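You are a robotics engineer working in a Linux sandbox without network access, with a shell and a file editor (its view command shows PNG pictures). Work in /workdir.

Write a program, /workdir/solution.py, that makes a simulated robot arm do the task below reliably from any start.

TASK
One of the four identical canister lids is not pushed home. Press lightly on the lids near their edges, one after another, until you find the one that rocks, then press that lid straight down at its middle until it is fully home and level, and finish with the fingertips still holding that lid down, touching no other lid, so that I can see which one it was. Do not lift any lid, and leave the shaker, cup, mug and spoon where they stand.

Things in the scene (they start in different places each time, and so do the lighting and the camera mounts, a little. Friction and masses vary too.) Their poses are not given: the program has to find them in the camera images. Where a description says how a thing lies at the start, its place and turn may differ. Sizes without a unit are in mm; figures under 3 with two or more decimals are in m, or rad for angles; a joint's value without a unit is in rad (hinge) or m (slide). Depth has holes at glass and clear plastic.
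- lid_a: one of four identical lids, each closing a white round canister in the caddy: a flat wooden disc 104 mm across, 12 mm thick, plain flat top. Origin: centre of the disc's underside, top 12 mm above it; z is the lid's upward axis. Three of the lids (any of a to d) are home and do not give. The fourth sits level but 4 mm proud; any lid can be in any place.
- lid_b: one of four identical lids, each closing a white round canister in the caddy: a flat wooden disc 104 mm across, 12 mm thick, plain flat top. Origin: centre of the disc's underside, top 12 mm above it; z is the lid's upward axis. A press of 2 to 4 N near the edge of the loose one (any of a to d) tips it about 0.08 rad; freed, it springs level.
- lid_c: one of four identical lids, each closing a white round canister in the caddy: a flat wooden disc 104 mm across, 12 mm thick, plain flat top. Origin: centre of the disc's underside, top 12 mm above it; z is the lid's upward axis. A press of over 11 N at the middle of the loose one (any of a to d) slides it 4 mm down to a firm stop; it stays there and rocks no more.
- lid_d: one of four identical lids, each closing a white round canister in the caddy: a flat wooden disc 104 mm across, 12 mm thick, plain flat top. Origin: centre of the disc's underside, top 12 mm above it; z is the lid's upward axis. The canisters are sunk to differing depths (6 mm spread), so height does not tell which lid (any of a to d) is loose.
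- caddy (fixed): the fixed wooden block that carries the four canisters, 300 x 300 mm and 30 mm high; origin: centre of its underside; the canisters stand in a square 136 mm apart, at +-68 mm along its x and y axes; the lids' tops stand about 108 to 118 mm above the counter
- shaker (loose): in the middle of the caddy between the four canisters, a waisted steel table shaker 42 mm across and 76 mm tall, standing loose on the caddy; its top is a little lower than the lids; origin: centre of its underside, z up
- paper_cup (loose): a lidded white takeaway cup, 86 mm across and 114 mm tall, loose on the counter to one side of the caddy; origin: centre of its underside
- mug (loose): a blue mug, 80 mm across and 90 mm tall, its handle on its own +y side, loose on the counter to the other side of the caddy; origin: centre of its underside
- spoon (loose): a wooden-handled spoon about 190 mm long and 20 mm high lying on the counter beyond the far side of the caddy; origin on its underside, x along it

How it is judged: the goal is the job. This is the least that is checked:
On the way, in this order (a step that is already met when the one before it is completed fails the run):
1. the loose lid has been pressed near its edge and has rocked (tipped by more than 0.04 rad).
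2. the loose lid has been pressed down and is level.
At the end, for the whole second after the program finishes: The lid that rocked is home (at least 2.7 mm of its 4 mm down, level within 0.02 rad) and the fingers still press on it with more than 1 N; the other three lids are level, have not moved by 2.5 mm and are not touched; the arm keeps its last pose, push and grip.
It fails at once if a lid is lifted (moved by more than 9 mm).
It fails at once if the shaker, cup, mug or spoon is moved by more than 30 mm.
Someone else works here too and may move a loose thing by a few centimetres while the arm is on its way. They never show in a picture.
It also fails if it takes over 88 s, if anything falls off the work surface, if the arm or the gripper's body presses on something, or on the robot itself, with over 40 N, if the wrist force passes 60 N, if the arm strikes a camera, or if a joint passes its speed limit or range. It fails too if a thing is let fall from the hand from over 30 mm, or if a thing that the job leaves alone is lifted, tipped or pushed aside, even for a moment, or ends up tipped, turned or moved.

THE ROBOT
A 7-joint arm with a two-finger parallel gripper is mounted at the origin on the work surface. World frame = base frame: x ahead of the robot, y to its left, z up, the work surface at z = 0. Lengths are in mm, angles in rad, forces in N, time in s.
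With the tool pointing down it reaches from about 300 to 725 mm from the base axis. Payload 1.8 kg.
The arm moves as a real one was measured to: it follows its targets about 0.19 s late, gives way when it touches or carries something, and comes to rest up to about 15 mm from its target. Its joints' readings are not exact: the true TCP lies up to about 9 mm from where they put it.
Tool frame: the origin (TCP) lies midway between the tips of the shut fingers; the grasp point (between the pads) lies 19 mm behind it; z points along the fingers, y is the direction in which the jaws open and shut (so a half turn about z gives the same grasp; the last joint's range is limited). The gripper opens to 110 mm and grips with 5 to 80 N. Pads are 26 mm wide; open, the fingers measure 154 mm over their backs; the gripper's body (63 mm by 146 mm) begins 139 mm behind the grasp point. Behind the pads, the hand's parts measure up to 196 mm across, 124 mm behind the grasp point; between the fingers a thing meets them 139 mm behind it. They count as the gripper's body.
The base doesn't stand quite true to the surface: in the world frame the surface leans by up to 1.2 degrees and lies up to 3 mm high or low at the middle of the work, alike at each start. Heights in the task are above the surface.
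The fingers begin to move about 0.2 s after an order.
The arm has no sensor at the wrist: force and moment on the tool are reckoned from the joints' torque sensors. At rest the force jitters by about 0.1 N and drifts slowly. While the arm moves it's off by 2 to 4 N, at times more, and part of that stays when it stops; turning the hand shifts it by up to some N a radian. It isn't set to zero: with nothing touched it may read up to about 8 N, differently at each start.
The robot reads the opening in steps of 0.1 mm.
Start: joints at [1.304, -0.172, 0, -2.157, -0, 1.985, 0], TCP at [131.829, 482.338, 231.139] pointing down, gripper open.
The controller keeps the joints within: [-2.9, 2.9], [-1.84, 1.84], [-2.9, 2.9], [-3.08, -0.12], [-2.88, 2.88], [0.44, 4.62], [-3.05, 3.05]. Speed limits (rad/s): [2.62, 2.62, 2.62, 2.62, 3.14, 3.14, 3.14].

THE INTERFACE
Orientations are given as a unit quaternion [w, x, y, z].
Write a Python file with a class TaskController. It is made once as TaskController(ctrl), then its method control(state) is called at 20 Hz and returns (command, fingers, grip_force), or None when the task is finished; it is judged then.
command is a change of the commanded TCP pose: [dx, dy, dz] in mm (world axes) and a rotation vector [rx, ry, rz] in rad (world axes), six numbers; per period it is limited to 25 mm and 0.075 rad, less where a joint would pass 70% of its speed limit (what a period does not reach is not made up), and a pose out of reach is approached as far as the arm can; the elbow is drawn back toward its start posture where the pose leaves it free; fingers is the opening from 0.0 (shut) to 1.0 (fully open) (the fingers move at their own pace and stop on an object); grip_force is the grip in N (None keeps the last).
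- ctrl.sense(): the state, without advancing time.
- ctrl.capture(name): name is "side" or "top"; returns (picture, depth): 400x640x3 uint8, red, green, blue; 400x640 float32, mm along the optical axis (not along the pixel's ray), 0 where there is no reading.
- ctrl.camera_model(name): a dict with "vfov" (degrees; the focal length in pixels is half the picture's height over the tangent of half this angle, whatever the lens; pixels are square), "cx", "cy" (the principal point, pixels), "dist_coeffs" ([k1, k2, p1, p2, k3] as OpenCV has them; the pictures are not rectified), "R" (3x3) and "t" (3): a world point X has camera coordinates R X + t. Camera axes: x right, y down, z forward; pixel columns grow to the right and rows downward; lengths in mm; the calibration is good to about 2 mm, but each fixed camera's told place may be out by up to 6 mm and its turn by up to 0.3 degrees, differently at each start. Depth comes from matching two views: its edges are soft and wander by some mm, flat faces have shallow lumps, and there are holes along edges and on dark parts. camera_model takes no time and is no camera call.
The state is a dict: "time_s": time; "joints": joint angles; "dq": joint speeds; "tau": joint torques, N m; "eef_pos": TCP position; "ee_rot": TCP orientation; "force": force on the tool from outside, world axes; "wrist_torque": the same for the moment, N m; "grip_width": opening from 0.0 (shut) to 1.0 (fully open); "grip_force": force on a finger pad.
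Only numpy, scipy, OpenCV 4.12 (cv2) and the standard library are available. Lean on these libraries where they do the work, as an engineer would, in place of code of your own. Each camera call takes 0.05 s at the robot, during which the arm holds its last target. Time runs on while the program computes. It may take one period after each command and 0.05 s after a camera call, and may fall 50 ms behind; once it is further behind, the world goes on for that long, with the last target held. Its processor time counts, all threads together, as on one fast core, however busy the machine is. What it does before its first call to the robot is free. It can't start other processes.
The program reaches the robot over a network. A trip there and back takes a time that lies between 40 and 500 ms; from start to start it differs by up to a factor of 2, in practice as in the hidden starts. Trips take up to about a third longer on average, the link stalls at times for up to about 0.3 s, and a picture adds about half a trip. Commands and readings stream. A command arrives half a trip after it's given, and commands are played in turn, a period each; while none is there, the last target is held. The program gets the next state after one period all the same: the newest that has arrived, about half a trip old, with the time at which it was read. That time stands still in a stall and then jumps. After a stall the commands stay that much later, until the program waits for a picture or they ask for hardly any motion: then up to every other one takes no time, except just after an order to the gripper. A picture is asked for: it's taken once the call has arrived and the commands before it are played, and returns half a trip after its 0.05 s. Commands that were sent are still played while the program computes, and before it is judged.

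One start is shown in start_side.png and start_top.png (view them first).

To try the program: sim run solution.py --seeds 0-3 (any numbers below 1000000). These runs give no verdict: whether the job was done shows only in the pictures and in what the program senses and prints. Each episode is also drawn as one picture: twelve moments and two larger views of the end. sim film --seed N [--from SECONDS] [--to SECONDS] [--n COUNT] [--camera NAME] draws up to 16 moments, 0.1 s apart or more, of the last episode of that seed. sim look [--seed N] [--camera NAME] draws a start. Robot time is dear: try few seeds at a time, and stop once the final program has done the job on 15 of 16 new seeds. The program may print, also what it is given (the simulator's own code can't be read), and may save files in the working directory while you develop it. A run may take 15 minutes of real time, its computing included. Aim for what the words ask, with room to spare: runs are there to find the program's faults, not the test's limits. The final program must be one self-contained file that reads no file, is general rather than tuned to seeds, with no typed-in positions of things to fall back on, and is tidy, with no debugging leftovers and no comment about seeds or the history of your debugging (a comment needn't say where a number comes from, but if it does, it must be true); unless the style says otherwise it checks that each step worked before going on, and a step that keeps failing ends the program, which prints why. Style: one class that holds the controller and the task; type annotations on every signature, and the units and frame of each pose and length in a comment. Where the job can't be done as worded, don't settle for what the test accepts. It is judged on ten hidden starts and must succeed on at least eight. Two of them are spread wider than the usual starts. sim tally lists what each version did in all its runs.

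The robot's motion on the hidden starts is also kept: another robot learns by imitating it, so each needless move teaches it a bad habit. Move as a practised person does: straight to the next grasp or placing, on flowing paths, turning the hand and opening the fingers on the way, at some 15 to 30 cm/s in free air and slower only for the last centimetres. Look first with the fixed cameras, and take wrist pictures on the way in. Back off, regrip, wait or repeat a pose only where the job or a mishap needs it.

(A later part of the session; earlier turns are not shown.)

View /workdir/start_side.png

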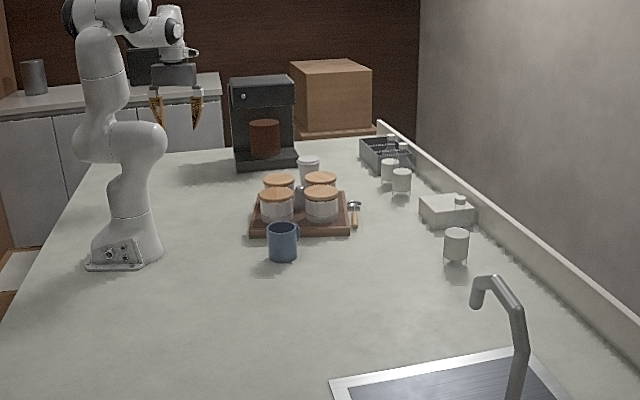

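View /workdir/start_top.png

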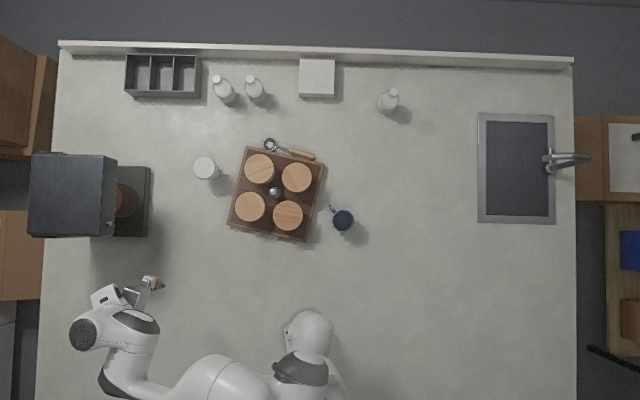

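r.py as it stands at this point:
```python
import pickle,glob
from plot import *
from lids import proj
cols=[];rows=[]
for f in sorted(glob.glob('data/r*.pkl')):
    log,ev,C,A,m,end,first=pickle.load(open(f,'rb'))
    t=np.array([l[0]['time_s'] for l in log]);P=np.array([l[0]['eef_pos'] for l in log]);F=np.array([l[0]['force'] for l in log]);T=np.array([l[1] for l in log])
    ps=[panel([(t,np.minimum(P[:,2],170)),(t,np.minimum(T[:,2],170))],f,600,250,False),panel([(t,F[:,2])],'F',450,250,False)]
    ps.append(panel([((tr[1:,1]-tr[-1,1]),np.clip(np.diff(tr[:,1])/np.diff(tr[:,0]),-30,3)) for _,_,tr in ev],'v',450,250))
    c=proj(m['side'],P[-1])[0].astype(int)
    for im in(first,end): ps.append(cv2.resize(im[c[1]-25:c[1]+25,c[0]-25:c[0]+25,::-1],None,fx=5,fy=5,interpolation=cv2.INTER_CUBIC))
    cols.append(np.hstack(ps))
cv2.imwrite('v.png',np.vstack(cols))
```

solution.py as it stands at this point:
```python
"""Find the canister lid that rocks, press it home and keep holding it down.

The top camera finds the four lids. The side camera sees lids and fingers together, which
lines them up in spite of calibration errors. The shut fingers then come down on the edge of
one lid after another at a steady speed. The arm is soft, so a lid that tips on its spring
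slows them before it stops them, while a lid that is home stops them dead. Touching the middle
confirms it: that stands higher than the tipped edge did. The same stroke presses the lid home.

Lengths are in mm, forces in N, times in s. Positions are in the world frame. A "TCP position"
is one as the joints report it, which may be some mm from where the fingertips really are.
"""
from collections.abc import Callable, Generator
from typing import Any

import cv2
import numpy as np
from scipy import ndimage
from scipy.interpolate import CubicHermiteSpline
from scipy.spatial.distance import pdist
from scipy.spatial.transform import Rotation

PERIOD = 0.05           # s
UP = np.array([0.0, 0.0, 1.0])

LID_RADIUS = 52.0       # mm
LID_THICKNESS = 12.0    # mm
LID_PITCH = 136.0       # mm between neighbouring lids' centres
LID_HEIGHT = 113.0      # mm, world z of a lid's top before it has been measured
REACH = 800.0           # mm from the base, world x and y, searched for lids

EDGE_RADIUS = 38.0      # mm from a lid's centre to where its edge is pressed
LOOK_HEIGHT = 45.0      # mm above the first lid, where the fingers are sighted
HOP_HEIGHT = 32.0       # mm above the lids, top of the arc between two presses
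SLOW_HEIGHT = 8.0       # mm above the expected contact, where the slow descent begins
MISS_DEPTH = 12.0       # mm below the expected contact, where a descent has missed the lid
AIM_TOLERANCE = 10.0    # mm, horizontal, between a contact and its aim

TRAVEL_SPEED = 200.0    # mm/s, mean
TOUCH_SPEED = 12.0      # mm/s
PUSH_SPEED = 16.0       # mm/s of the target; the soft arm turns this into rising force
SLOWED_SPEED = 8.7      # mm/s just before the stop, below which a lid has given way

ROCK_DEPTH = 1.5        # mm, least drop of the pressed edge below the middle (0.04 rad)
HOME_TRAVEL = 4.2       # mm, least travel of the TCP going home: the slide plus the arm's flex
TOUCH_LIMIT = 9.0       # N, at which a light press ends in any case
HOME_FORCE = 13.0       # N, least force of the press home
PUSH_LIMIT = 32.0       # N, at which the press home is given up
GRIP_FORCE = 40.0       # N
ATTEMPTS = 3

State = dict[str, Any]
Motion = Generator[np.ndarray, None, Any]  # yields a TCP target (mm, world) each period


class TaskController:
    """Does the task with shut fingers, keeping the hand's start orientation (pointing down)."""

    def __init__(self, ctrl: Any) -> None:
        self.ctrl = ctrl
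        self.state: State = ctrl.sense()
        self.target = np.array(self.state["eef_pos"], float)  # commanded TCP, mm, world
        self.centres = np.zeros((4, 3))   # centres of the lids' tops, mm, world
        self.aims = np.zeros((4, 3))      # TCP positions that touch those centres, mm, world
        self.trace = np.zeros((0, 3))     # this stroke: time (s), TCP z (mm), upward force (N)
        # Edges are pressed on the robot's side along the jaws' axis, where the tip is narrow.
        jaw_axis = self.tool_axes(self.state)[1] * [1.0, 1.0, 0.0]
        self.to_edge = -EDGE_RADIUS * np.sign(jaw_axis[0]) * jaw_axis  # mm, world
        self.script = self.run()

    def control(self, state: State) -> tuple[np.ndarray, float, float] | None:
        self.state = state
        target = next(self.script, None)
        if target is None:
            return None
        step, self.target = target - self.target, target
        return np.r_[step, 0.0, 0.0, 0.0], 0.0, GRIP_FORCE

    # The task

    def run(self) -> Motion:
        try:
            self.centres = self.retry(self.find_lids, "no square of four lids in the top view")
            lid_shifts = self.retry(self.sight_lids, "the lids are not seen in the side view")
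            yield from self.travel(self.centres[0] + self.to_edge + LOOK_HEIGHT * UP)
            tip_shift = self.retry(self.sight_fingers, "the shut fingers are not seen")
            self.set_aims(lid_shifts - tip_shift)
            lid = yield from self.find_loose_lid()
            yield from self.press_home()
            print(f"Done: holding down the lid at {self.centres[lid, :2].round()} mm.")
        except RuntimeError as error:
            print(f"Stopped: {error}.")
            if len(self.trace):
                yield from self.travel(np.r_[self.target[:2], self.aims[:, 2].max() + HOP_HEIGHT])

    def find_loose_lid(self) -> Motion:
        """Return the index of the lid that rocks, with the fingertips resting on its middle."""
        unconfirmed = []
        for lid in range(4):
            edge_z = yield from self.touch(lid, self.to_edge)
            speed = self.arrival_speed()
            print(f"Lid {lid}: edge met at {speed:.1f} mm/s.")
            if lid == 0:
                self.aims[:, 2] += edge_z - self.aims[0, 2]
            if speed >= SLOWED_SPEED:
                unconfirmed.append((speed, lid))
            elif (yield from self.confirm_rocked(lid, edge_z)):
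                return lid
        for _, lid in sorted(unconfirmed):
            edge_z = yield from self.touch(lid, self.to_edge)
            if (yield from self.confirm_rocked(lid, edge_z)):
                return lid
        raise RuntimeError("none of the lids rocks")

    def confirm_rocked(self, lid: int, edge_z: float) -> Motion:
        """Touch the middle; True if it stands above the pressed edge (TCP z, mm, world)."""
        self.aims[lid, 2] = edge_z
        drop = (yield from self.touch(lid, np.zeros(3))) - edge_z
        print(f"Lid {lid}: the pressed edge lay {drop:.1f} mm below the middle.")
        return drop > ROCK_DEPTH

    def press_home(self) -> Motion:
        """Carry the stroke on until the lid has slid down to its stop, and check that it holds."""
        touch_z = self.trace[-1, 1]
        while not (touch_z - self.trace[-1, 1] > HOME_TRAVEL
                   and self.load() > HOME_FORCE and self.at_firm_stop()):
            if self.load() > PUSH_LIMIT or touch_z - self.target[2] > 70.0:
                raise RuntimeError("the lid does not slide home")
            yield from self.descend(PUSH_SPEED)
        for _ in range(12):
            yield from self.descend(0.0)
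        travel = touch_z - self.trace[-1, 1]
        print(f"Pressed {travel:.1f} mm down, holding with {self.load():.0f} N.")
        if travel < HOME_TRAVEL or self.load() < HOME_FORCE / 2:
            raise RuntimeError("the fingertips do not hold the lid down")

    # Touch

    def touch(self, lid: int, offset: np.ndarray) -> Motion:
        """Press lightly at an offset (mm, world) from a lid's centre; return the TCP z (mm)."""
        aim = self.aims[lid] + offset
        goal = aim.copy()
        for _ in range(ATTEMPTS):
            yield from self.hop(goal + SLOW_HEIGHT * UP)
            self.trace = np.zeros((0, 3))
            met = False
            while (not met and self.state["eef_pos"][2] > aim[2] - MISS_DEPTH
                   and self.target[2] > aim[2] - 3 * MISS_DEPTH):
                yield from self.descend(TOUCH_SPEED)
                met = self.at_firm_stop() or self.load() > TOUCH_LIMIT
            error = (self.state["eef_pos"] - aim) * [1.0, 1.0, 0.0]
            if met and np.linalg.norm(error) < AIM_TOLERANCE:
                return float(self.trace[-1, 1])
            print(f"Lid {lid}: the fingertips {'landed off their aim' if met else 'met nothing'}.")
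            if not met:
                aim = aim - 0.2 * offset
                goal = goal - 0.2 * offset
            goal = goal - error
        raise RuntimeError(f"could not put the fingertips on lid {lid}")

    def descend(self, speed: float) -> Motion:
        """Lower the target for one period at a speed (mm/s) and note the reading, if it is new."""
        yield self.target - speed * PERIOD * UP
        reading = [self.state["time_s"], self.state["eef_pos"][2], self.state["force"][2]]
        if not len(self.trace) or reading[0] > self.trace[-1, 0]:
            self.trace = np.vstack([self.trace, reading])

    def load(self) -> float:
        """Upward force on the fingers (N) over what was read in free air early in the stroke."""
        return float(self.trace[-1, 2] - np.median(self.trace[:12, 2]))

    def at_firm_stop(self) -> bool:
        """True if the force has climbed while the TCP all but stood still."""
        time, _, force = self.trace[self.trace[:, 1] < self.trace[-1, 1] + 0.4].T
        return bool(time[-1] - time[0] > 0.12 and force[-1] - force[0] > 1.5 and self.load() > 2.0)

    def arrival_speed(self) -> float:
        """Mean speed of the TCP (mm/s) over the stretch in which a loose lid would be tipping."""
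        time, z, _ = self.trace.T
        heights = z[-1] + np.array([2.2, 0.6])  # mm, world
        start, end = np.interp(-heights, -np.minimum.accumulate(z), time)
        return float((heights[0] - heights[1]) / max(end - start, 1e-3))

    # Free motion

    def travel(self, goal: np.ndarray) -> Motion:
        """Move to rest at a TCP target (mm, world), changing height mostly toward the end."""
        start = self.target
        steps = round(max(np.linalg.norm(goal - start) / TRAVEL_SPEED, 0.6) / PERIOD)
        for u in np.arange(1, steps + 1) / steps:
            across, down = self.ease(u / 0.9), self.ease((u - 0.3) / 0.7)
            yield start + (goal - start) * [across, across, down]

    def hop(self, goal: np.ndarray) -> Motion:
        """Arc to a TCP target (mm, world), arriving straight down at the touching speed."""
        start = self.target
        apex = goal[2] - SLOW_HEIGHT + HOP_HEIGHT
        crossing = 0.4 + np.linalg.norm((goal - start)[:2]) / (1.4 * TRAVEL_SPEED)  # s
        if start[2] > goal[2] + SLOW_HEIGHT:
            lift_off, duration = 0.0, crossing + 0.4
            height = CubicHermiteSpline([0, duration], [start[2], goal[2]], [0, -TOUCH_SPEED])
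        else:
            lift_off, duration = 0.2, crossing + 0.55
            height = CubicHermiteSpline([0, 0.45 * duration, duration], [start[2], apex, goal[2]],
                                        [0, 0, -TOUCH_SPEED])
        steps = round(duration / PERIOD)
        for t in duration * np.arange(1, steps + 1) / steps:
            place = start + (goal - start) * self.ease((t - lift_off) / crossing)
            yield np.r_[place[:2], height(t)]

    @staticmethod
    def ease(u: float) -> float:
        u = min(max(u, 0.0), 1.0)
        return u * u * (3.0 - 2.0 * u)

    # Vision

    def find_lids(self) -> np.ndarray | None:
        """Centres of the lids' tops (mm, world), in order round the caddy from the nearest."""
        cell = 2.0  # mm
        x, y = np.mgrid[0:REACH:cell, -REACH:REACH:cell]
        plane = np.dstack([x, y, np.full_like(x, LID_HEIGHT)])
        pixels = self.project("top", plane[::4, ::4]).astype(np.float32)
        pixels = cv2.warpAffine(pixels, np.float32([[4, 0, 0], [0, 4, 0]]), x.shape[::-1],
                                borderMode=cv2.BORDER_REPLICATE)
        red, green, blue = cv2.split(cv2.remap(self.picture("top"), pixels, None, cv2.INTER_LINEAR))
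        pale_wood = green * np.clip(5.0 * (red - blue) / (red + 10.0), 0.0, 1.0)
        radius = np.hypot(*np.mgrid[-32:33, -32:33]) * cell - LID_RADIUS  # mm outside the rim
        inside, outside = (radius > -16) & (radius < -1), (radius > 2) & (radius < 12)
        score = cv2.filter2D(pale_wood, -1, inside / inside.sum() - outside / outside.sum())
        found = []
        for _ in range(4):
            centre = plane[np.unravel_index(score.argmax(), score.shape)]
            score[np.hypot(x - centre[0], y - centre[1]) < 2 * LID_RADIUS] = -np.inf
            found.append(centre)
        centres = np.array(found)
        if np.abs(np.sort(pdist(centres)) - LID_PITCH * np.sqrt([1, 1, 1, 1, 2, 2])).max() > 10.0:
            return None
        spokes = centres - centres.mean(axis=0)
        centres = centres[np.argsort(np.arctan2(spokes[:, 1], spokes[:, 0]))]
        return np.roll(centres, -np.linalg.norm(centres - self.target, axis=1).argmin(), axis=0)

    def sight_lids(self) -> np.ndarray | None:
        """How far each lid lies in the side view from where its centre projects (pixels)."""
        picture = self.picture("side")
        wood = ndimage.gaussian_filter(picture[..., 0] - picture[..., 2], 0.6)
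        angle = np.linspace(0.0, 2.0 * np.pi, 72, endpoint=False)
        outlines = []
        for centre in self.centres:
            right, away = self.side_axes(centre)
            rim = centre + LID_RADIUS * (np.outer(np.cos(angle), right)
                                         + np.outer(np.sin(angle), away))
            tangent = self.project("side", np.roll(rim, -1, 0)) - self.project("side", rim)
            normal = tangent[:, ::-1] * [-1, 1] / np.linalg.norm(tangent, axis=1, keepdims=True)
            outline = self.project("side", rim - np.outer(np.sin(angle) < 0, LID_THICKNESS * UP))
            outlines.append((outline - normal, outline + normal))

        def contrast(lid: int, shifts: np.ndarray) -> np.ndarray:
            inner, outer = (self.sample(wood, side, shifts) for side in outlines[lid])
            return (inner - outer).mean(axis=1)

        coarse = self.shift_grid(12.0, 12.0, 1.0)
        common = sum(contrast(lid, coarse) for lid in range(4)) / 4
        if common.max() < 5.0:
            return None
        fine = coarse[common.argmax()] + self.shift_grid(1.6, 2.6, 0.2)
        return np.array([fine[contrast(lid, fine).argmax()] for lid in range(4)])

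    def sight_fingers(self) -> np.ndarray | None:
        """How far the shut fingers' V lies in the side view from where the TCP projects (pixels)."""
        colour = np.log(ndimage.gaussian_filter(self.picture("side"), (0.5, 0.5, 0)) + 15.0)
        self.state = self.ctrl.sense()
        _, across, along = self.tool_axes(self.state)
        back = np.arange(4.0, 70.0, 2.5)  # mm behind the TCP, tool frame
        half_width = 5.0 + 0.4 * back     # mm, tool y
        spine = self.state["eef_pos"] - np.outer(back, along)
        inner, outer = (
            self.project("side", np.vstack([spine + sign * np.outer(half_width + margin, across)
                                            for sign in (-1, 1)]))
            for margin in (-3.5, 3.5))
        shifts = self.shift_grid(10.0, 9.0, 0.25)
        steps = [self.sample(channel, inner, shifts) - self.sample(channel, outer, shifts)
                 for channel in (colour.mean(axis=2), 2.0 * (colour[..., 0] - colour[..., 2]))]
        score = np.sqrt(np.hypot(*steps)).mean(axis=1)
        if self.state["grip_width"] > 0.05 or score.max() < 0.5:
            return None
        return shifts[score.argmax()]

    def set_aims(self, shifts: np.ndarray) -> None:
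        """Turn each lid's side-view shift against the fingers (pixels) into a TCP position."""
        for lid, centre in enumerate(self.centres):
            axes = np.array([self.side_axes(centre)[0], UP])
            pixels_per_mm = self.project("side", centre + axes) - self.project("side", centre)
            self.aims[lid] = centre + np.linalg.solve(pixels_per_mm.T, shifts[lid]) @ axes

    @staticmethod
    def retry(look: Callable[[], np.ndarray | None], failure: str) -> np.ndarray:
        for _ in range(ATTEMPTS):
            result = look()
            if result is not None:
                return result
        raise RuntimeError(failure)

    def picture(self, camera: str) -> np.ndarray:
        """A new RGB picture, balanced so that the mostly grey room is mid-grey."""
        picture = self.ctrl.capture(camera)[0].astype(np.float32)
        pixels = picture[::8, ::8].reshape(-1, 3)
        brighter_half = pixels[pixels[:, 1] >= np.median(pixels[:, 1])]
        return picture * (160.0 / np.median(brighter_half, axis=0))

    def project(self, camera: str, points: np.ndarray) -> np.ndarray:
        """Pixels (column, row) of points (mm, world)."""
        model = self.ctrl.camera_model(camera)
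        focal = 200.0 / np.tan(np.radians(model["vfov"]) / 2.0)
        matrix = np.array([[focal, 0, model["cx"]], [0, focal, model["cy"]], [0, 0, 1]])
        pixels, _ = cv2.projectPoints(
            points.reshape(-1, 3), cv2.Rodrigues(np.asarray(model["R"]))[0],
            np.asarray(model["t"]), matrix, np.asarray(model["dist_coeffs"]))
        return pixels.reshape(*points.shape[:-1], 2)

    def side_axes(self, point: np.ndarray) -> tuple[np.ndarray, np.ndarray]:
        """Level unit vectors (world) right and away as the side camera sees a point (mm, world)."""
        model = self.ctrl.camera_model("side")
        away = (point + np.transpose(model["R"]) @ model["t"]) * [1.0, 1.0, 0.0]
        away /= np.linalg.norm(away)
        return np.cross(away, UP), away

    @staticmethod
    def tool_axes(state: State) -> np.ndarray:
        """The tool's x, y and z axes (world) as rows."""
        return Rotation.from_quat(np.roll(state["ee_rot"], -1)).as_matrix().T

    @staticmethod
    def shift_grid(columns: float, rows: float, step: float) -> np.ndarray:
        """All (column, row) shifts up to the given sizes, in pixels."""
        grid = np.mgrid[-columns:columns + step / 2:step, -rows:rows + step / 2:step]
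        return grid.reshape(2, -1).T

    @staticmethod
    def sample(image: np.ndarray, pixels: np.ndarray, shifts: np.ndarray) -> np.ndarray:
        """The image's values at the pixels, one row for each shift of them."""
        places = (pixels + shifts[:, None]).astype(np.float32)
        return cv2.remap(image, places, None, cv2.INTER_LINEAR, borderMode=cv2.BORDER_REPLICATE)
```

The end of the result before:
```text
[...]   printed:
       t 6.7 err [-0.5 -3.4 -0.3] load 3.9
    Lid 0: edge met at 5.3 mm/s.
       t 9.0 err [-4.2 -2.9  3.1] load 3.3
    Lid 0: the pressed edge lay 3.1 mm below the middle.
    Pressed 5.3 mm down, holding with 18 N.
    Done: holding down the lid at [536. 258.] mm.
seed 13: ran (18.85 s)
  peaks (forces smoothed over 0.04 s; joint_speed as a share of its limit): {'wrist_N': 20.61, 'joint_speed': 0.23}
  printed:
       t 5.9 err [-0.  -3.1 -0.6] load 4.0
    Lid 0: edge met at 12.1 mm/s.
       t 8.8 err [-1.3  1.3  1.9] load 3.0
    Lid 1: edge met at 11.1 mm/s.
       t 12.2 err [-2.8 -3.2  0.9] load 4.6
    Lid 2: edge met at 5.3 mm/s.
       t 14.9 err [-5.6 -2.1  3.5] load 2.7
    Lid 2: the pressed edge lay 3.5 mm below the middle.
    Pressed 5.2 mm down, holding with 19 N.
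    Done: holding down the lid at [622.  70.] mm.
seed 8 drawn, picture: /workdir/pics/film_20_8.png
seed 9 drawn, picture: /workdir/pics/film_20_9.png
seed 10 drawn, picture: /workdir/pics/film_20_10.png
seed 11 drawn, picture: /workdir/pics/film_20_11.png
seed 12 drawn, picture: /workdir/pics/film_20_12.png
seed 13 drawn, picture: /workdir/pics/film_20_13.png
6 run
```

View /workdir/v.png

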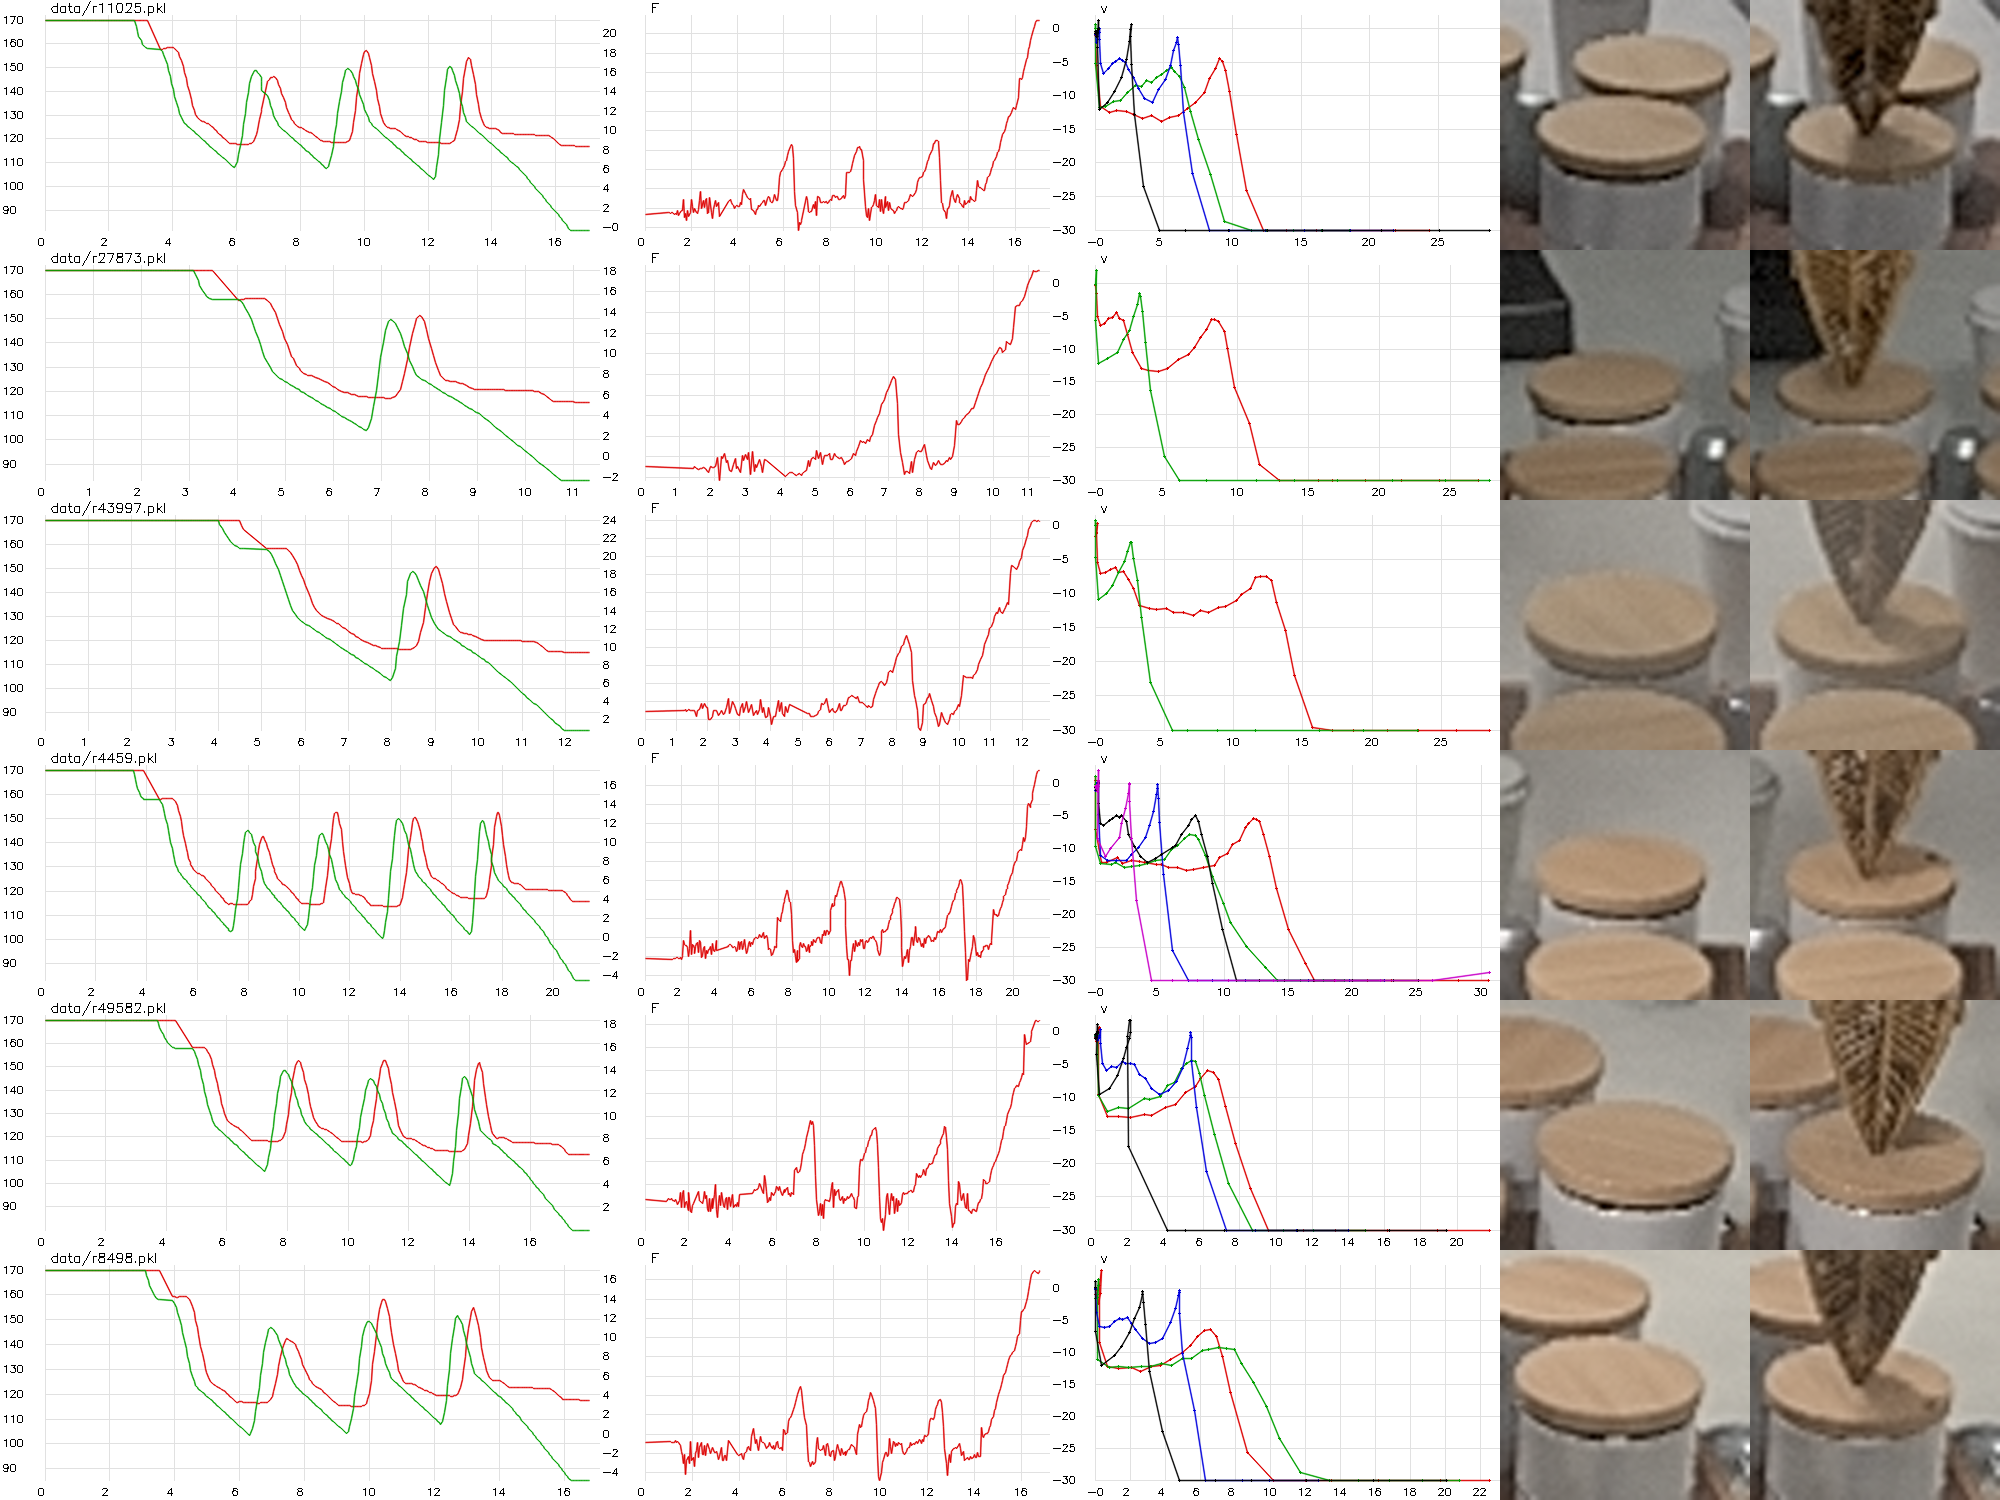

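```bash
cd /workdir; cat > s.py <<'E'
import pickle,glob,numpy as np
for f in sorted(glob.glob('data/r*.pkl')):
    log,ev,C,A,m,end,first=pickle.load(open(f,'rb'))
    t=np.array([l[0]['time_s'] for l in log]);P=np.array([l[0]['eef_pos'] for l in log]);o=[]
    for _,_,tr in ev[:-1]:
        i=np.searchsorted(t,tr[-1,0]);j=i
        while P[j,2]<P[i,2]+1:j+=1
        k=j
        while P[k,2]<P[i,2]+4:k+=1
        l=k
        while np.linalg.norm((P[l]-P[i])[:2])<25:l+=1
        o.append(np.round([np.linalg.norm((P[j]-P[i])[:2]),np.linalg.norm((P[k]-P[i])[:2]),P[l,2]-P[i,2]],1).tolist())
    print(o)
E
python3 s.py; rm data/r*
python3 - <<'E'
s=open('solution.py').read()
s=s.replace("EDGE_RADIUS = 38.0 ","EDGE_RADIUS = 39.0 ").replace("HOP_HEIGHT = 32.0 ","HOP_HEIGHT = 27.0 ").replace("SLOW_HEIGHT = 8.0  ","SLOW_HEIGHT = 11.0 ")
s=s.replace("""contact and its aim
""","""contact and its aim
SHORTFALL = np.array([4.0, 2.0, 0.0])  # mm, world, by which the descending arm trails its target
""")
s=s.replace("goal = aim.copy()","goal = aim + SHORTFALL")
s=s.replace("self.aims[lid, 2] = edge_z\n","self.aims[lid, 2] = edge_z + ROCK_DEPTH\n")
s=s.replace("""            lift_off, duration = 0.0, crossing + 0.4
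""","""            lift_off, duration = 0.0, crossing + 0.45
""")
s=s.replace("""            lift_off, duration = 0.2, crossing + 0.55
            height = CubicHermiteSpline([0, 0.45 * duration, duration], [start[2], apex, goal[2]],
""","""            lift_off, duration = 0.3, crossing + 0.65
            height = CubicHermiteSpline([0, 0.5, duration], [start[2], apex, goal[2]],
""")
open('solution.py','w').write(s)
E
cat solution.py wrap.txt > dbg.py; sim run dbg.py --seeds 14-19 | grep -v drawn; python3 r.py; python3 s.py
```

View /workdir/v.png

```text
[[1.0, 3.6, 26.0], [2.3, 6.3, 24.3], [1.5, 6.0, 34.3]]
[[0.9, 5.3, 32.5]]
[[0.9, 6.2, 31.1]]
[[2.6, 10.6, 19.0], [4.6, 8.5, 21.4], [2.1, 10.3, 17.8], [1.2, 5.0, 33.6]]
[[2.9, 12.3, 15.8], [1.7, 8.0, 18.5], [1.6, 4.7, 37.9]]
[[1.9, 8.3, 14.3], [3.0, 6.2, 21.7], [1.6, 7.0, 33.9]]
seed 14: ran (17.95 s)
  peaks (forces smoothed over 0.04 s; joint_speed as a share of its limit): {'wrist_N': 20.07, 'joint_speed': 0.23}
  printed:
       t 7.4 err [ 2.6 -0.6  3. ] load 2.3
    Lid 0: edge met at 12.2 mm/s.
       t 11.0 err [-1.2  2.  -0.5] load 3.4
    Lid 1: edge met at 5.7 mm/s.
       t 13.7 err [-1.2  1.8  1.9] load 2.5
    Lid 1: the pressed edge lay 3.4 mm below the middle.
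    Pressed 5.2 mm down, holding with 19 N.
    Done: holding down the lid at [ 476. -220.] mm.
seed 15: ran (20.68 s, 0.07 s of it while the program computed)
  peaks (forces smoothed over 0.04 s; joint_speed as a share of its limit): {'wrist_N': 20.26, 'joint_speed': 0.28}
  printed:
       t 6.3 err [ 5.3 -2.3 -3.8] load 3.7
    Lid 0: edge met at 12.0 mm/s.
       t 9.8 err [3.3 1.5 2.1] load 3.5
    Lid 1: edge met at 11.5 mm/s.
       t 13.6 err [ 3.8 -1.3 -0. ] load 3.5
    Lid 2: edge met at 4.3 mm/s.
       t 16.4 err [-0.7 -1.8  1.6] load 2.0
    Lid 2: the pressed edge lay 3.1 mm below the middle.
    Pressed 5.4 mm down, holding with 21 N.
    Done: holding down the lid at [602. 124.] mm.
seed 16: ran (15.17 s, 0.11 s of it while the program computed)
  peaks (forces smoothed over 0.04 s; joint_speed as a share of its limit): {'wrist_N': 22.67, 'joint_speed': 0.21}
  printed:
       t 7.9 err [ 2.5 -0.8  1.6] load 4.0
    Lid 0: edge met at 5.8 mm/s.
       t 10.9 err [ 1.8 -1.1  1.2] load 2.8
    Lid 0: the pressed edge lay 2.7 mm below the middle.
    Pressed 5.3 mm down, holding with 22 N.
    Done: holding down the lid at [454.   0.] mm.
seed 17: ran (28.54 s)
  peaks (forces smoothed over 0.04 s; joint_speed as a share of its limit): {'wrist_N': 22.04, 'joint_speed': 0.26}
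  printed:
       t 6.7 err [ 3.4 -1.1  5.9] load 3.5
    Lid 0: edge met at 7.6 mm/s.
       t 10.2 err [ 2.7 -0.9 -1.7] load 3.1
    Lid 0: the pressed edge lay -0.2 mm below the middle.
       t 13.7 err [2.7 1.1 1.4] load 3.3
    Lid 1: edge met at 11.9 mm/s.
       t 17.2 err [ 2.3 -0.5  0.5] load 4.0
    Lid 2: edge met at 10.1 mm/s.
       t 21.2 err [ 2.2 -0.4 -3.4] load 4.8
    Lid 3: edge met at 5.2 mm/s.
       t 24.3 err [-1.  -0.   1.5] load 3.9
    Lid 3: the pressed edge lay 3.0 mm below the middle.
    Pressed 5.3 mm down, holding with 20 N.
    Done: holding down the lid at [562. -24.] mm.
seed 18: ran (23.82 s)
  peaks (forces smoothed over 0.04 s; joint_speed as a share of its limit): {'wrist_N': 20.18, 'joint_speed': 0.26}
  printed:
       t 6.5 err [ 4.  -1.3  4.5] load 2.9
    Lid 0: edge met at 12.5 mm/s.
       t 9.9 err [ 3.  -0.5  1.5] load 5.4
    Lid 1: edge met at 11.3 mm/s.
       t 13.1 err [ 3.2 -1.   1.8] load 2.2
    Lid 2: edge met at 10.3 mm/s.
       t 16.8 err [-0.8 -1.3 -1.4] load 4.6
    Lid 3: edge met at 4.6 mm/s.
       t 19.5 err [-0.7 -0.2  1.6] load 2.8
    Lid 3: the pressed edge lay 3.1 mm below the middle.
    Pressed 5.3 mm down, holding with 20 N.
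    Done: holding down the lid at [578.  66.] mm.
seed 19: ran (24.85 s, 0.06 s of it while the program computed)
  peaks (forces smoothed over 0.04 s; joint_speed as a share of its limit): {'wrist_N': 20.94, 'joint_speed': 0.26}
  printed:
       t 6.8 err [ 3.9 -1.2  5.5] load 5.2
    Lid 0: edge met at 12.5 mm/s.
       t 10.2 err [ 2.9 -0.4  1.5] load 4.6
    Lid 1: edge met at 12.2 mm/s.
       t 13.6 err [ 3.3 -0.9  1.8] load 3.4
    Lid 2: edge met at 10.3 mm/s.
       t 17.5 err [-1.1 -0.8 -1.3] load 5.2
    Lid 3: edge met at 5.0 mm/s.
       t 20.6 err [-0.6  0.1  1.6] load 2.9
    Lid 3: the pressed edge lay 3.1 mm below the middle.
    Pressed 5.1 mm down, holding with 19 N.
    Done: holding down the lid at [586.  48.] mm.
6 run
[[1.8, 3.5, 21.2], [1.9, 6.7, 23.4], [1.7, 4.5, 31.0]]
[[1.5, 3.7, 29.2]]
[[1.6, 4.4, 18.1], [1.6, 5.8, 28.4], [1.8, 4.5, 27.5], [2.5, 4.9, 28.8]]
[[1.0, 4.1, 20.5], [1.7, 5.3, 30.2], [2.5, 4.6, 24.2], [0.9, 4.8, 29.5]]
[[0.9, 4.3, 23.2], [1.6, 6.4, 29.1]]
[[1.0, 4.1, 29.2], [1.1, 3.8, 23.9], [1.8, 6.0, 22.4], [2.2, 4.9, 27.2], [1.1, 4.8, 30.5]]
```

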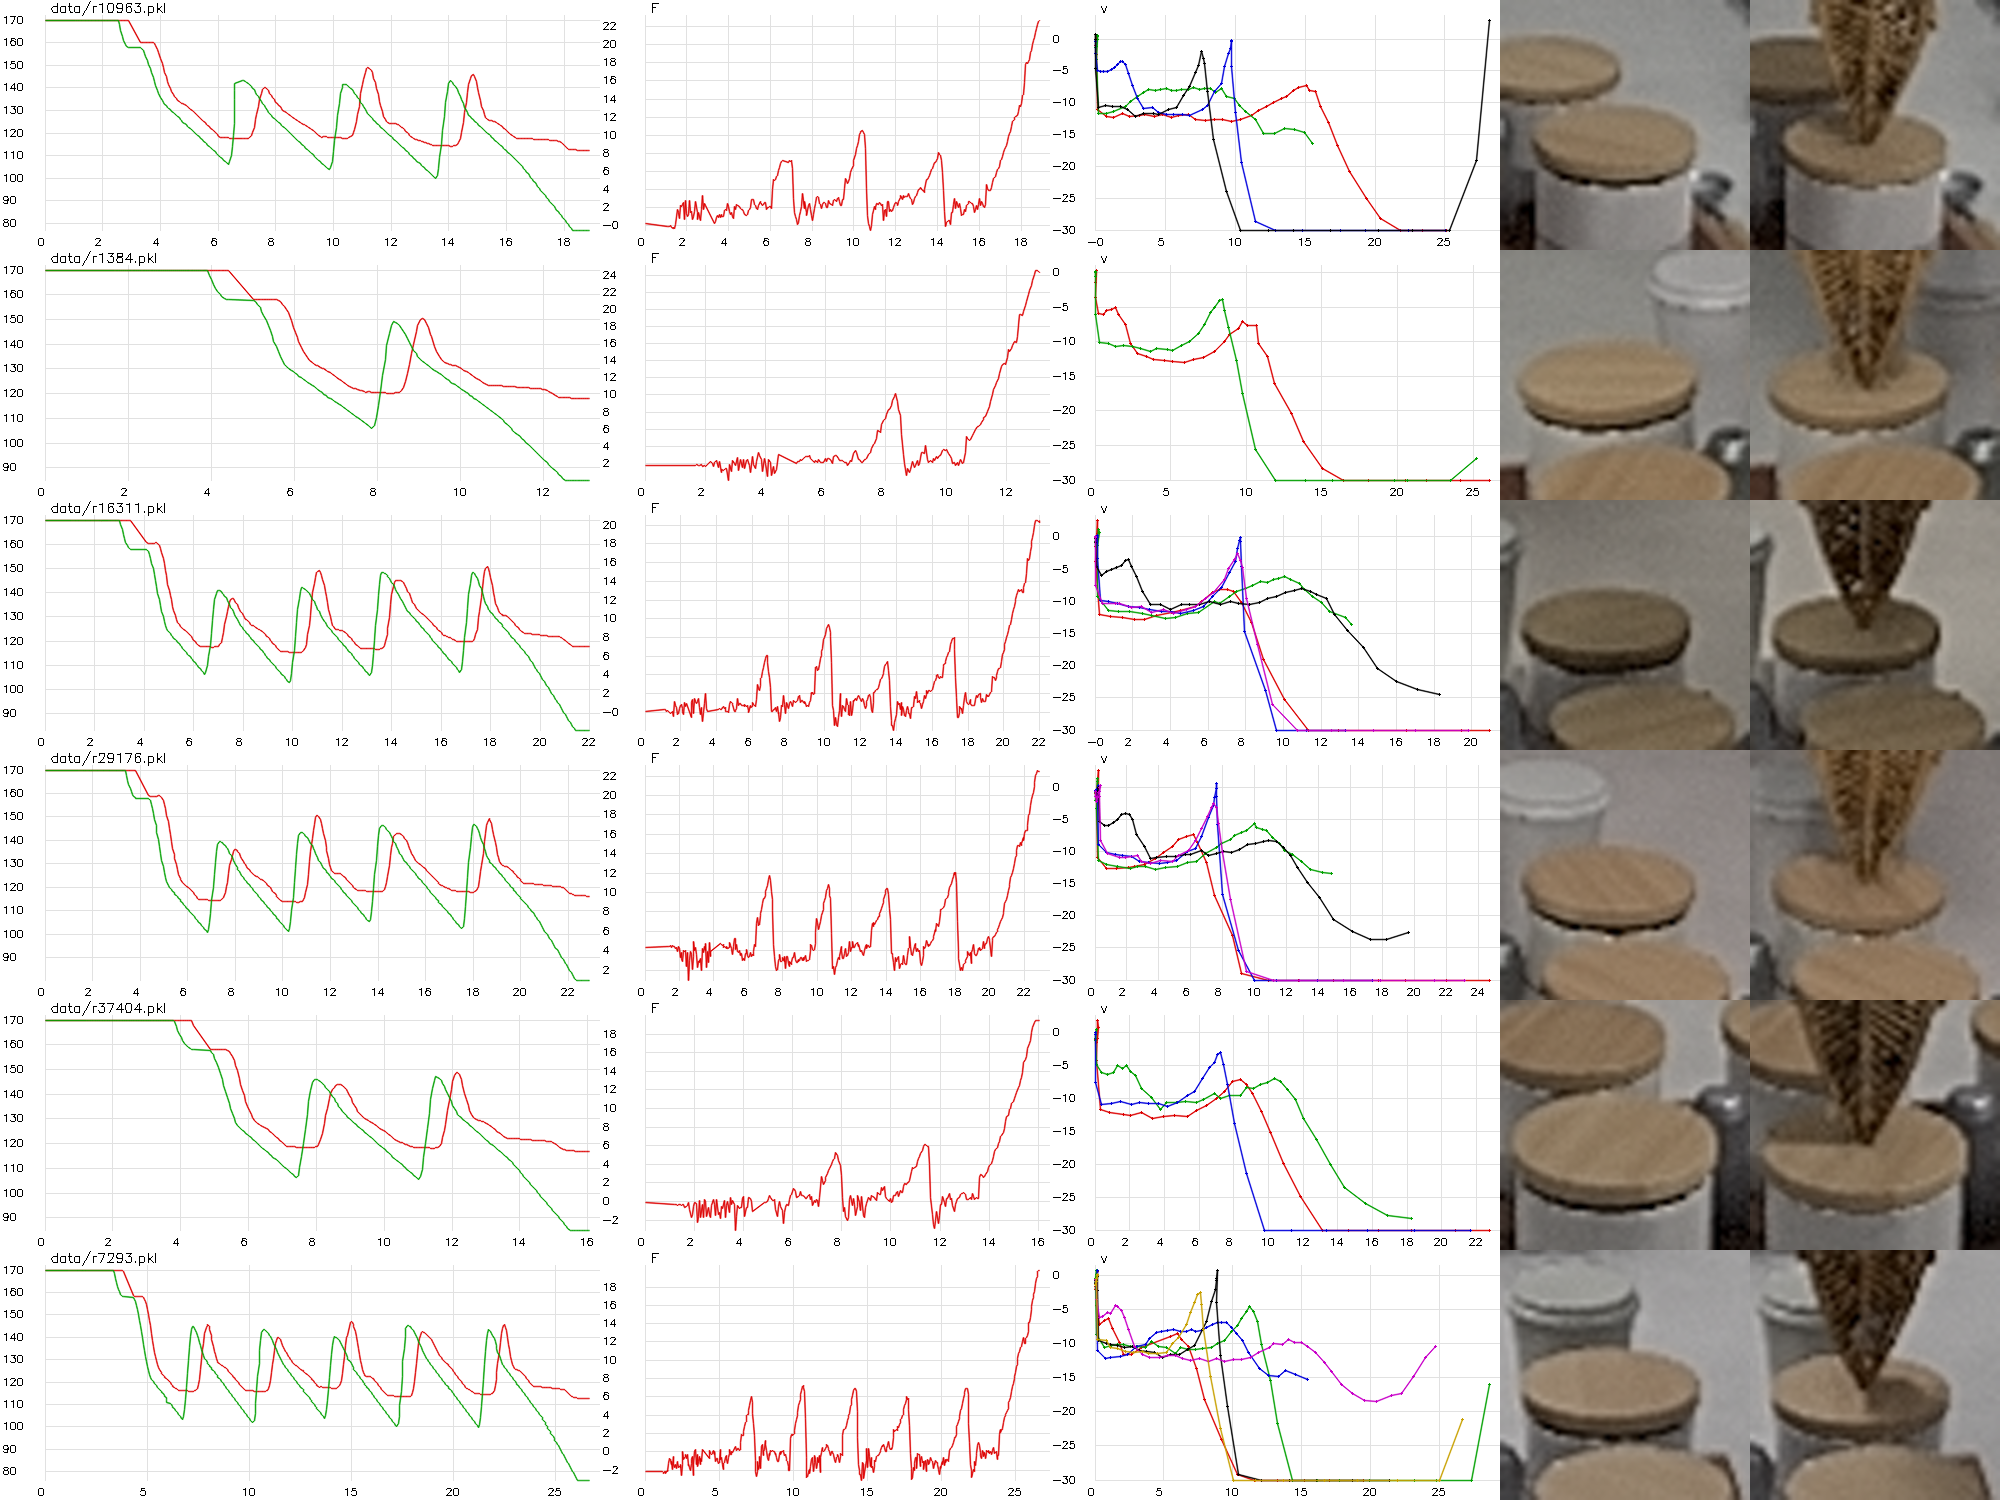

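```bash
cd /workdir; python3 - <<'E'
s=open('solution.py').read()
def rep(a,b):
    global s
    assert s.count(a)==1,a
    s=s.replace(a,b)
rep("EDGE_RADIUS = 39.0 ","EDGE_RADIUS = 41.0 ")
rep("SLOWED_SPEED = 8.7 ","SLOWED_SPEED = 8.2 ")
rep("ROCK_DEPTH = 1.5        # mm, least drop of the pressed edge below the middle (0.04 rad)","ROCK_DEPTH = 1.7        # mm, least drop of the pressed edge below the middle (about 0.04 rad)")
rep("HOME_TRAVEL = 4.2       # mm, least travel of the TCP going home: the slide plus the arm's flex","HOME_TRAVEL = 4.0       # mm, least travel of the TCP from first touch to home")
rep("PUSH_LIMIT = 32.0       # N, at which the press home is given up","PUSH_LIMIT = 28.0       # N, at which the press home ends in any case")
rep("GRIP_FORCE = 40.0 ","PUSH_DEPTH = 70.0       # mm of the target below the lid, at which it ends likewise\nGRIP_FORCE = 40.0 ")
rep("""        while not (touch_z - self.trace[-1, 1] > HOME_TRAVEL
                   and self.load() > HOME_FORCE and self.at_firm_stop()):
            if self.load() > PUSH_LIMIT or touch_z - self.target[2] > 70.0:
                raise RuntimeError("the lid does not slide home")
            yield from self.descend(PUSH_SPEED)
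""","""        while self.load() < PUSH_LIMIT and touch_z - self.target[2] < PUSH_DEPTH:
            yield from self.descend(PUSH_SPEED)
            slid = touch_z - self.trace[-1, 1] > HOME_TRAVEL
            if slid and self.load() > HOME_FORCE and self.at_firm_stop():
                break
""")
rep("""        if travel < HOME_TRAVEL or self.load() < HOME_FORCE / 2:
""","""        if travel < HOME_TRAVEL:
            raise RuntimeError("the lid does not slide home")
        if self.load() < HOME_FORCE / 2:
""")
rep("""        touch_z = self.trace[-1, 1]
""","""        touch_z = self.trace[-1, 1]  # mm, world
""")
rep("""        aim = self.aims[lid] + offset
        goal = aim + SHORTFALL
""","""        aim = self.aims[lid] + offset  # TCP position wanted, mm, world
        goal = aim + SHORTFALL         # TCP target that leads there, mm, world
""")
rep("HOP_HEIGHT\n        crossing","HOP_HEIGHT  # mm, world z\n        crossing")
rep("""            if lid == 0:
""","""            if lid == 0:  # the first contact fixes the height of all four
""")
rep("""        for _, lid in sorted(unconfirmed):
""","""        for _, lid in sorted(unconfirmed):  # none gave way clearly: check each by its heights
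""")
rep("""            if not met:
""","""            if not met:  # try further in from the rim
""")
open('solution.py','w').write(s)
E
sim run solution.py --seeds 100-115 | tee final.log | grep -v drawn; ls pics | tail -40
```

```text
seed 100: ran (17.82 s, 0.07 s of it while the program computed)
  peaks (forces smoothed over 0.04 s; joint_speed as a share of its limit): {'wrist_N': 21.05, 'joint_speed': 0.21}
  printed:
    Lid 0: edge met at 11.7 mm/s.
    Lid 1: edge met at 6.7 mm/s.
    Lid 1: the pressed edge lay 3.2 mm below the middle.
    Pressed 5.2 mm down, holding with 21 N.
    Done: holding down the lid at [502. -96.] mm.
seed 101: ran (20.74 s, 0.12 s of it while the program computed)
  peaks (forces smoothed over 0.04 s; joint_speed as a share of its limit): {'wrist_N': 19.39, 'joint_speed': 0.31}
  printed:
    Lid 0: edge met at 12.2 mm/s.
    Lid 1: edge met at 8.6 mm/s.
    Lid 2: edge met at 4.5 mm/s.
    Lid 2: the pressed edge lay 3.0 mm below the middle.
    Pressed 5.3 mm down, holding with 19 N.
    Done: holding down the lid at [684. -30.] mm.
seed 102: ran (17.27 s, 0.07 s of it while the program computed)
  peaks (forces smoothed over 0.04 s; joint_speed as a share of its limit): {'wrist_N': 21.01, 'joint_speed': 0.22}
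  printed:
    Lid 0: edge met at 12.1 mm/s.
    Lid 1: edge met at 7.0 mm/s.
    Lid 1: the pressed edge lay 3.5 mm below the middle.
    Pressed 5.1 mm down, holding with 20 N.
    Done: holding down the lid at [518. -82.] mm.
seed 103: ran (20.89 s)
  peaks (forces smoothed over 0.04 s; joint_speed as a share of its limit): {'wrist_N': 25.18, 'joint_speed': 0.24}
  printed:
    Lid 0: edge met at 11.2 mm/s.
    Lid 1: edge met at 10.3 mm/s.
    Lid 2: edge met at 5.1 mm/s.
    Lid 2: the pressed edge lay 2.8 mm below the middle.
    Pressed 5.3 mm down, holding with 25 N.
    Done: holding down the lid at [ 628. -198.] mm.
seed 104: ran (14.58 s)
  peaks (forces smoothed over 0.04 s; joint_speed as a share of its limit): {'wrist_N': 23.24, 'joint_speed': 0.2}
  printed:
    Lid 0: edge met at 5.7 mm/s.
    Lid 0: the pressed edge lay 2.9 mm below the middle.
    Pressed 5.2 mm down, holding with 21 N.
    Done: holding down the lid at [474. 208.] mm.
seed 105: ran (13.1 s, 0.05 s of it while the program computed)
  peaks (forces smoothed over 0.04 s; joint_speed as a share of its limit): {'wrist_N': 22.44, 'joint_speed': 0.2}
  printed:
    Lid 0: edge met at 5.0 mm/s.
    Lid 0: the pressed edge lay 2.7 mm below the middle.
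    Pressed 5.0 mm down, holding with 22 N.
    Done: holding down the lid at [492. 298.] mm.
seed 106: ran (24.24 s, 0.12 s of it while the program computed)
  peaks (forces smoothed over 0.04 s; joint_speed as a share of its limit): {'wrist_N': 20.55, 'joint_speed': 0.28}
  printed:
    Lid 0: edge met at 12.0 mm/s.
    Lid 1: edge met at 10.9 mm/s.
    Lid 2: edge met at 10.6 mm/s.
    Lid 3: edge met at 5.2 mm/s.
    Lid 3: the pressed edge lay 3.3 mm below the middle.
    Pressed 5.5 mm down, holding with 19 N.
    Done: holding down the lid at [590. 200.] mm.
seed 107: ran (24.32 s, 0.07 s of it while the program computed)
  peaks (forces smoothed over 0.04 s; joint_speed as a share of its limit): {'wrist_N': 20.61, 'joint_speed': 0.25}
  printed:
    Lid 0: edge met at 11.6 mm/s.
    Lid 1: edge met at 10.0 mm/s.
    Lid 2: edge met at 10.3 mm/s.
    Lid 3: edge met at 5.7 mm/s.
    Lid 3: the pressed edge lay 3.2 mm below the middle.
    Pressed 5.4 mm down, holding with 20 N.
    Done: holding down the lid at [574. 188.] mm.
seed 108: ran (20.75 s)
  peaks (forces smoothed over 0.04 s; joint_speed as a share of its limit): {'wrist_N': 20.74, 'joint_speed': 0.27}
  printed:
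    Lid 0: edge met at 11.9 mm/s.
    Lid 1: edge met at 11.8 mm/s.
    Lid 2: edge met at 4.8 mm/s.
    Lid 2: the pressed edge lay 3.1 mm below the middle.
    Pressed 5.3 mm down, holding with 20 N.
    Done: holding down the lid at [ 598. -128.] mm.
seed 109: ran (13.98 s)
  peaks (forces smoothed over 0.04 s; joint_speed as a share of its limit): {'wrist_N': 21.26, 'joint_speed': 0.21}
  printed:
    Lid 0: edge met at 5.7 mm/s.
    Lid 0: the pressed edge lay 3.0 mm below the middle.
    Pressed 5.0 mm down, holding with 22 N.
    Done: holding down the lid at [558.  90.] mm.
seed 110: ran (17.0 s, 0.05 s of it while the program computed)
  peaks (forces smoothed over 0.04 s; joint_speed as a share of its limit): {'wrist_N': 21.22, 'joint_speed': 0.2}
  printed:
    Lid 0: edge met at 12.2 mm/s.
    Lid 1: edge met at 5.1 mm/s.
    Lid 1: the pressed edge lay 3.0 mm below the middle.
    Pressed 5.1 mm down, holding with 20 N.
    Done: holding down the lid at [500. -56.] mm.
seed 111: ran (20.97 s, 0.07 s of it while the program computed)
  peaks (forces smoothed over 0.04 s; joint_speed as a share of its limit): {'wrist_N': 21.15, 'joint_speed': 0.29}
  printed:
    Lid 0: edge met at 11.9 mm/s.
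    Lid 1: edge met at 10.3 mm/s.
    Lid 2: edge met at 4.5 mm/s.
    Lid 2: the pressed edge lay 2.3 mm below the middle.
    Pressed 4.8 mm down, holding with 20 N.
    Done: holding down the lid at [684. 122.] mm.
seed 112: ran (18.74 s, 0.07 s of it while the program computed)
  peaks (forces smoothed over 0.04 s; joint_speed as a share of its limit): {'wrist_N': 21.1, 'joint_speed': 0.28}
  printed:
    Lid 0: edge met at 45.0 mm/s.
    Lid 1: edge met at 11.7 mm/s.
    Lid 2: edge met at 5.6 mm/s.
    Lid 2: the pressed edge lay 3.4 mm below the middle.
    Pressed 5.2 mm down, holding with 22 N.
    Done: holding down the lid at [644.  38.] mm.
seed 113: ran (16.94 s)
  peaks (forces smoothed over 0.04 s; joint_speed as a share of its limit): {'wrist_N': 19.95, 'joint_speed': 0.21}
  printed:
    Lid 0: edge met at 12.3 mm/s.
    Lid 1: edge met at 6.5 mm/s.
    Lid 1: the pressed edge lay 3.6 mm below the middle.
    Pressed 5.0 mm down, holding with 19 N.
    Done: holding down the lid at [496. -64.] mm.
seed 114: ran (25.39 s)
  peaks (forces smoothed over 0.04 s; joint_speed as a share of its limit): {'wrist_N': 19.76, 'joint_speed': 0.26}
  printed:
    Lid 0: edge met at 12.0 mm/s.
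    Lid 1: edge met at 10.1 mm/s.
    Lid 2: edge met at 10.1 mm/s.
    Lid 3: edge met at 5.5 mm/s.
    Lid 3: the pressed edge lay 3.4 mm below the middle.
    Pressed 5.2 mm down, holding with 20 N.
    Done: holding down the lid at [620. -34.] mm.
seed 115: ran (17.29 s)
  peaks (forces smoothed over 0.04 s; joint_speed as a share of its limit): {'wrist_N': 20.46, 'joint_speed': 0.21}
  printed:
    Lid 0: edge met at 11.7 mm/s.
    Lid 1: edge met at 6.1 mm/s.
    Lid 1: the pressed edge lay 4.0 mm below the middle.
    Pressed 5.3 mm down, holding with 20 N.
    Done: holding down the lid at [ 544. -126.] mm.
16 run
film_14_2.png
film_14_3.png
film_14_4.png
film_14_5.png
film_14_6.png
film_14_7.png
film_20_10.png
film_20_11.png
film_20_12.png
film_20_13.png
film_20_8.png
film_20_9.png
film_26_14.png
film_26_15.png
film_26_16.png
film_26_17.png
film_26_18.png
film_26_19.png
film_42_100.png
film_42_101.png
film_42_102.png
film_42_103.png
film_42_104.png
film_42_105.png
film_42_106.png
film_42_107.png
film_42_108.png
film_42_109.png
film_42_110.png
film_42_111.png
film_42_112.png
film_42_113.png
film_42_114.png
film_42_115.png
film_8_0.png
film_8_1.png
```

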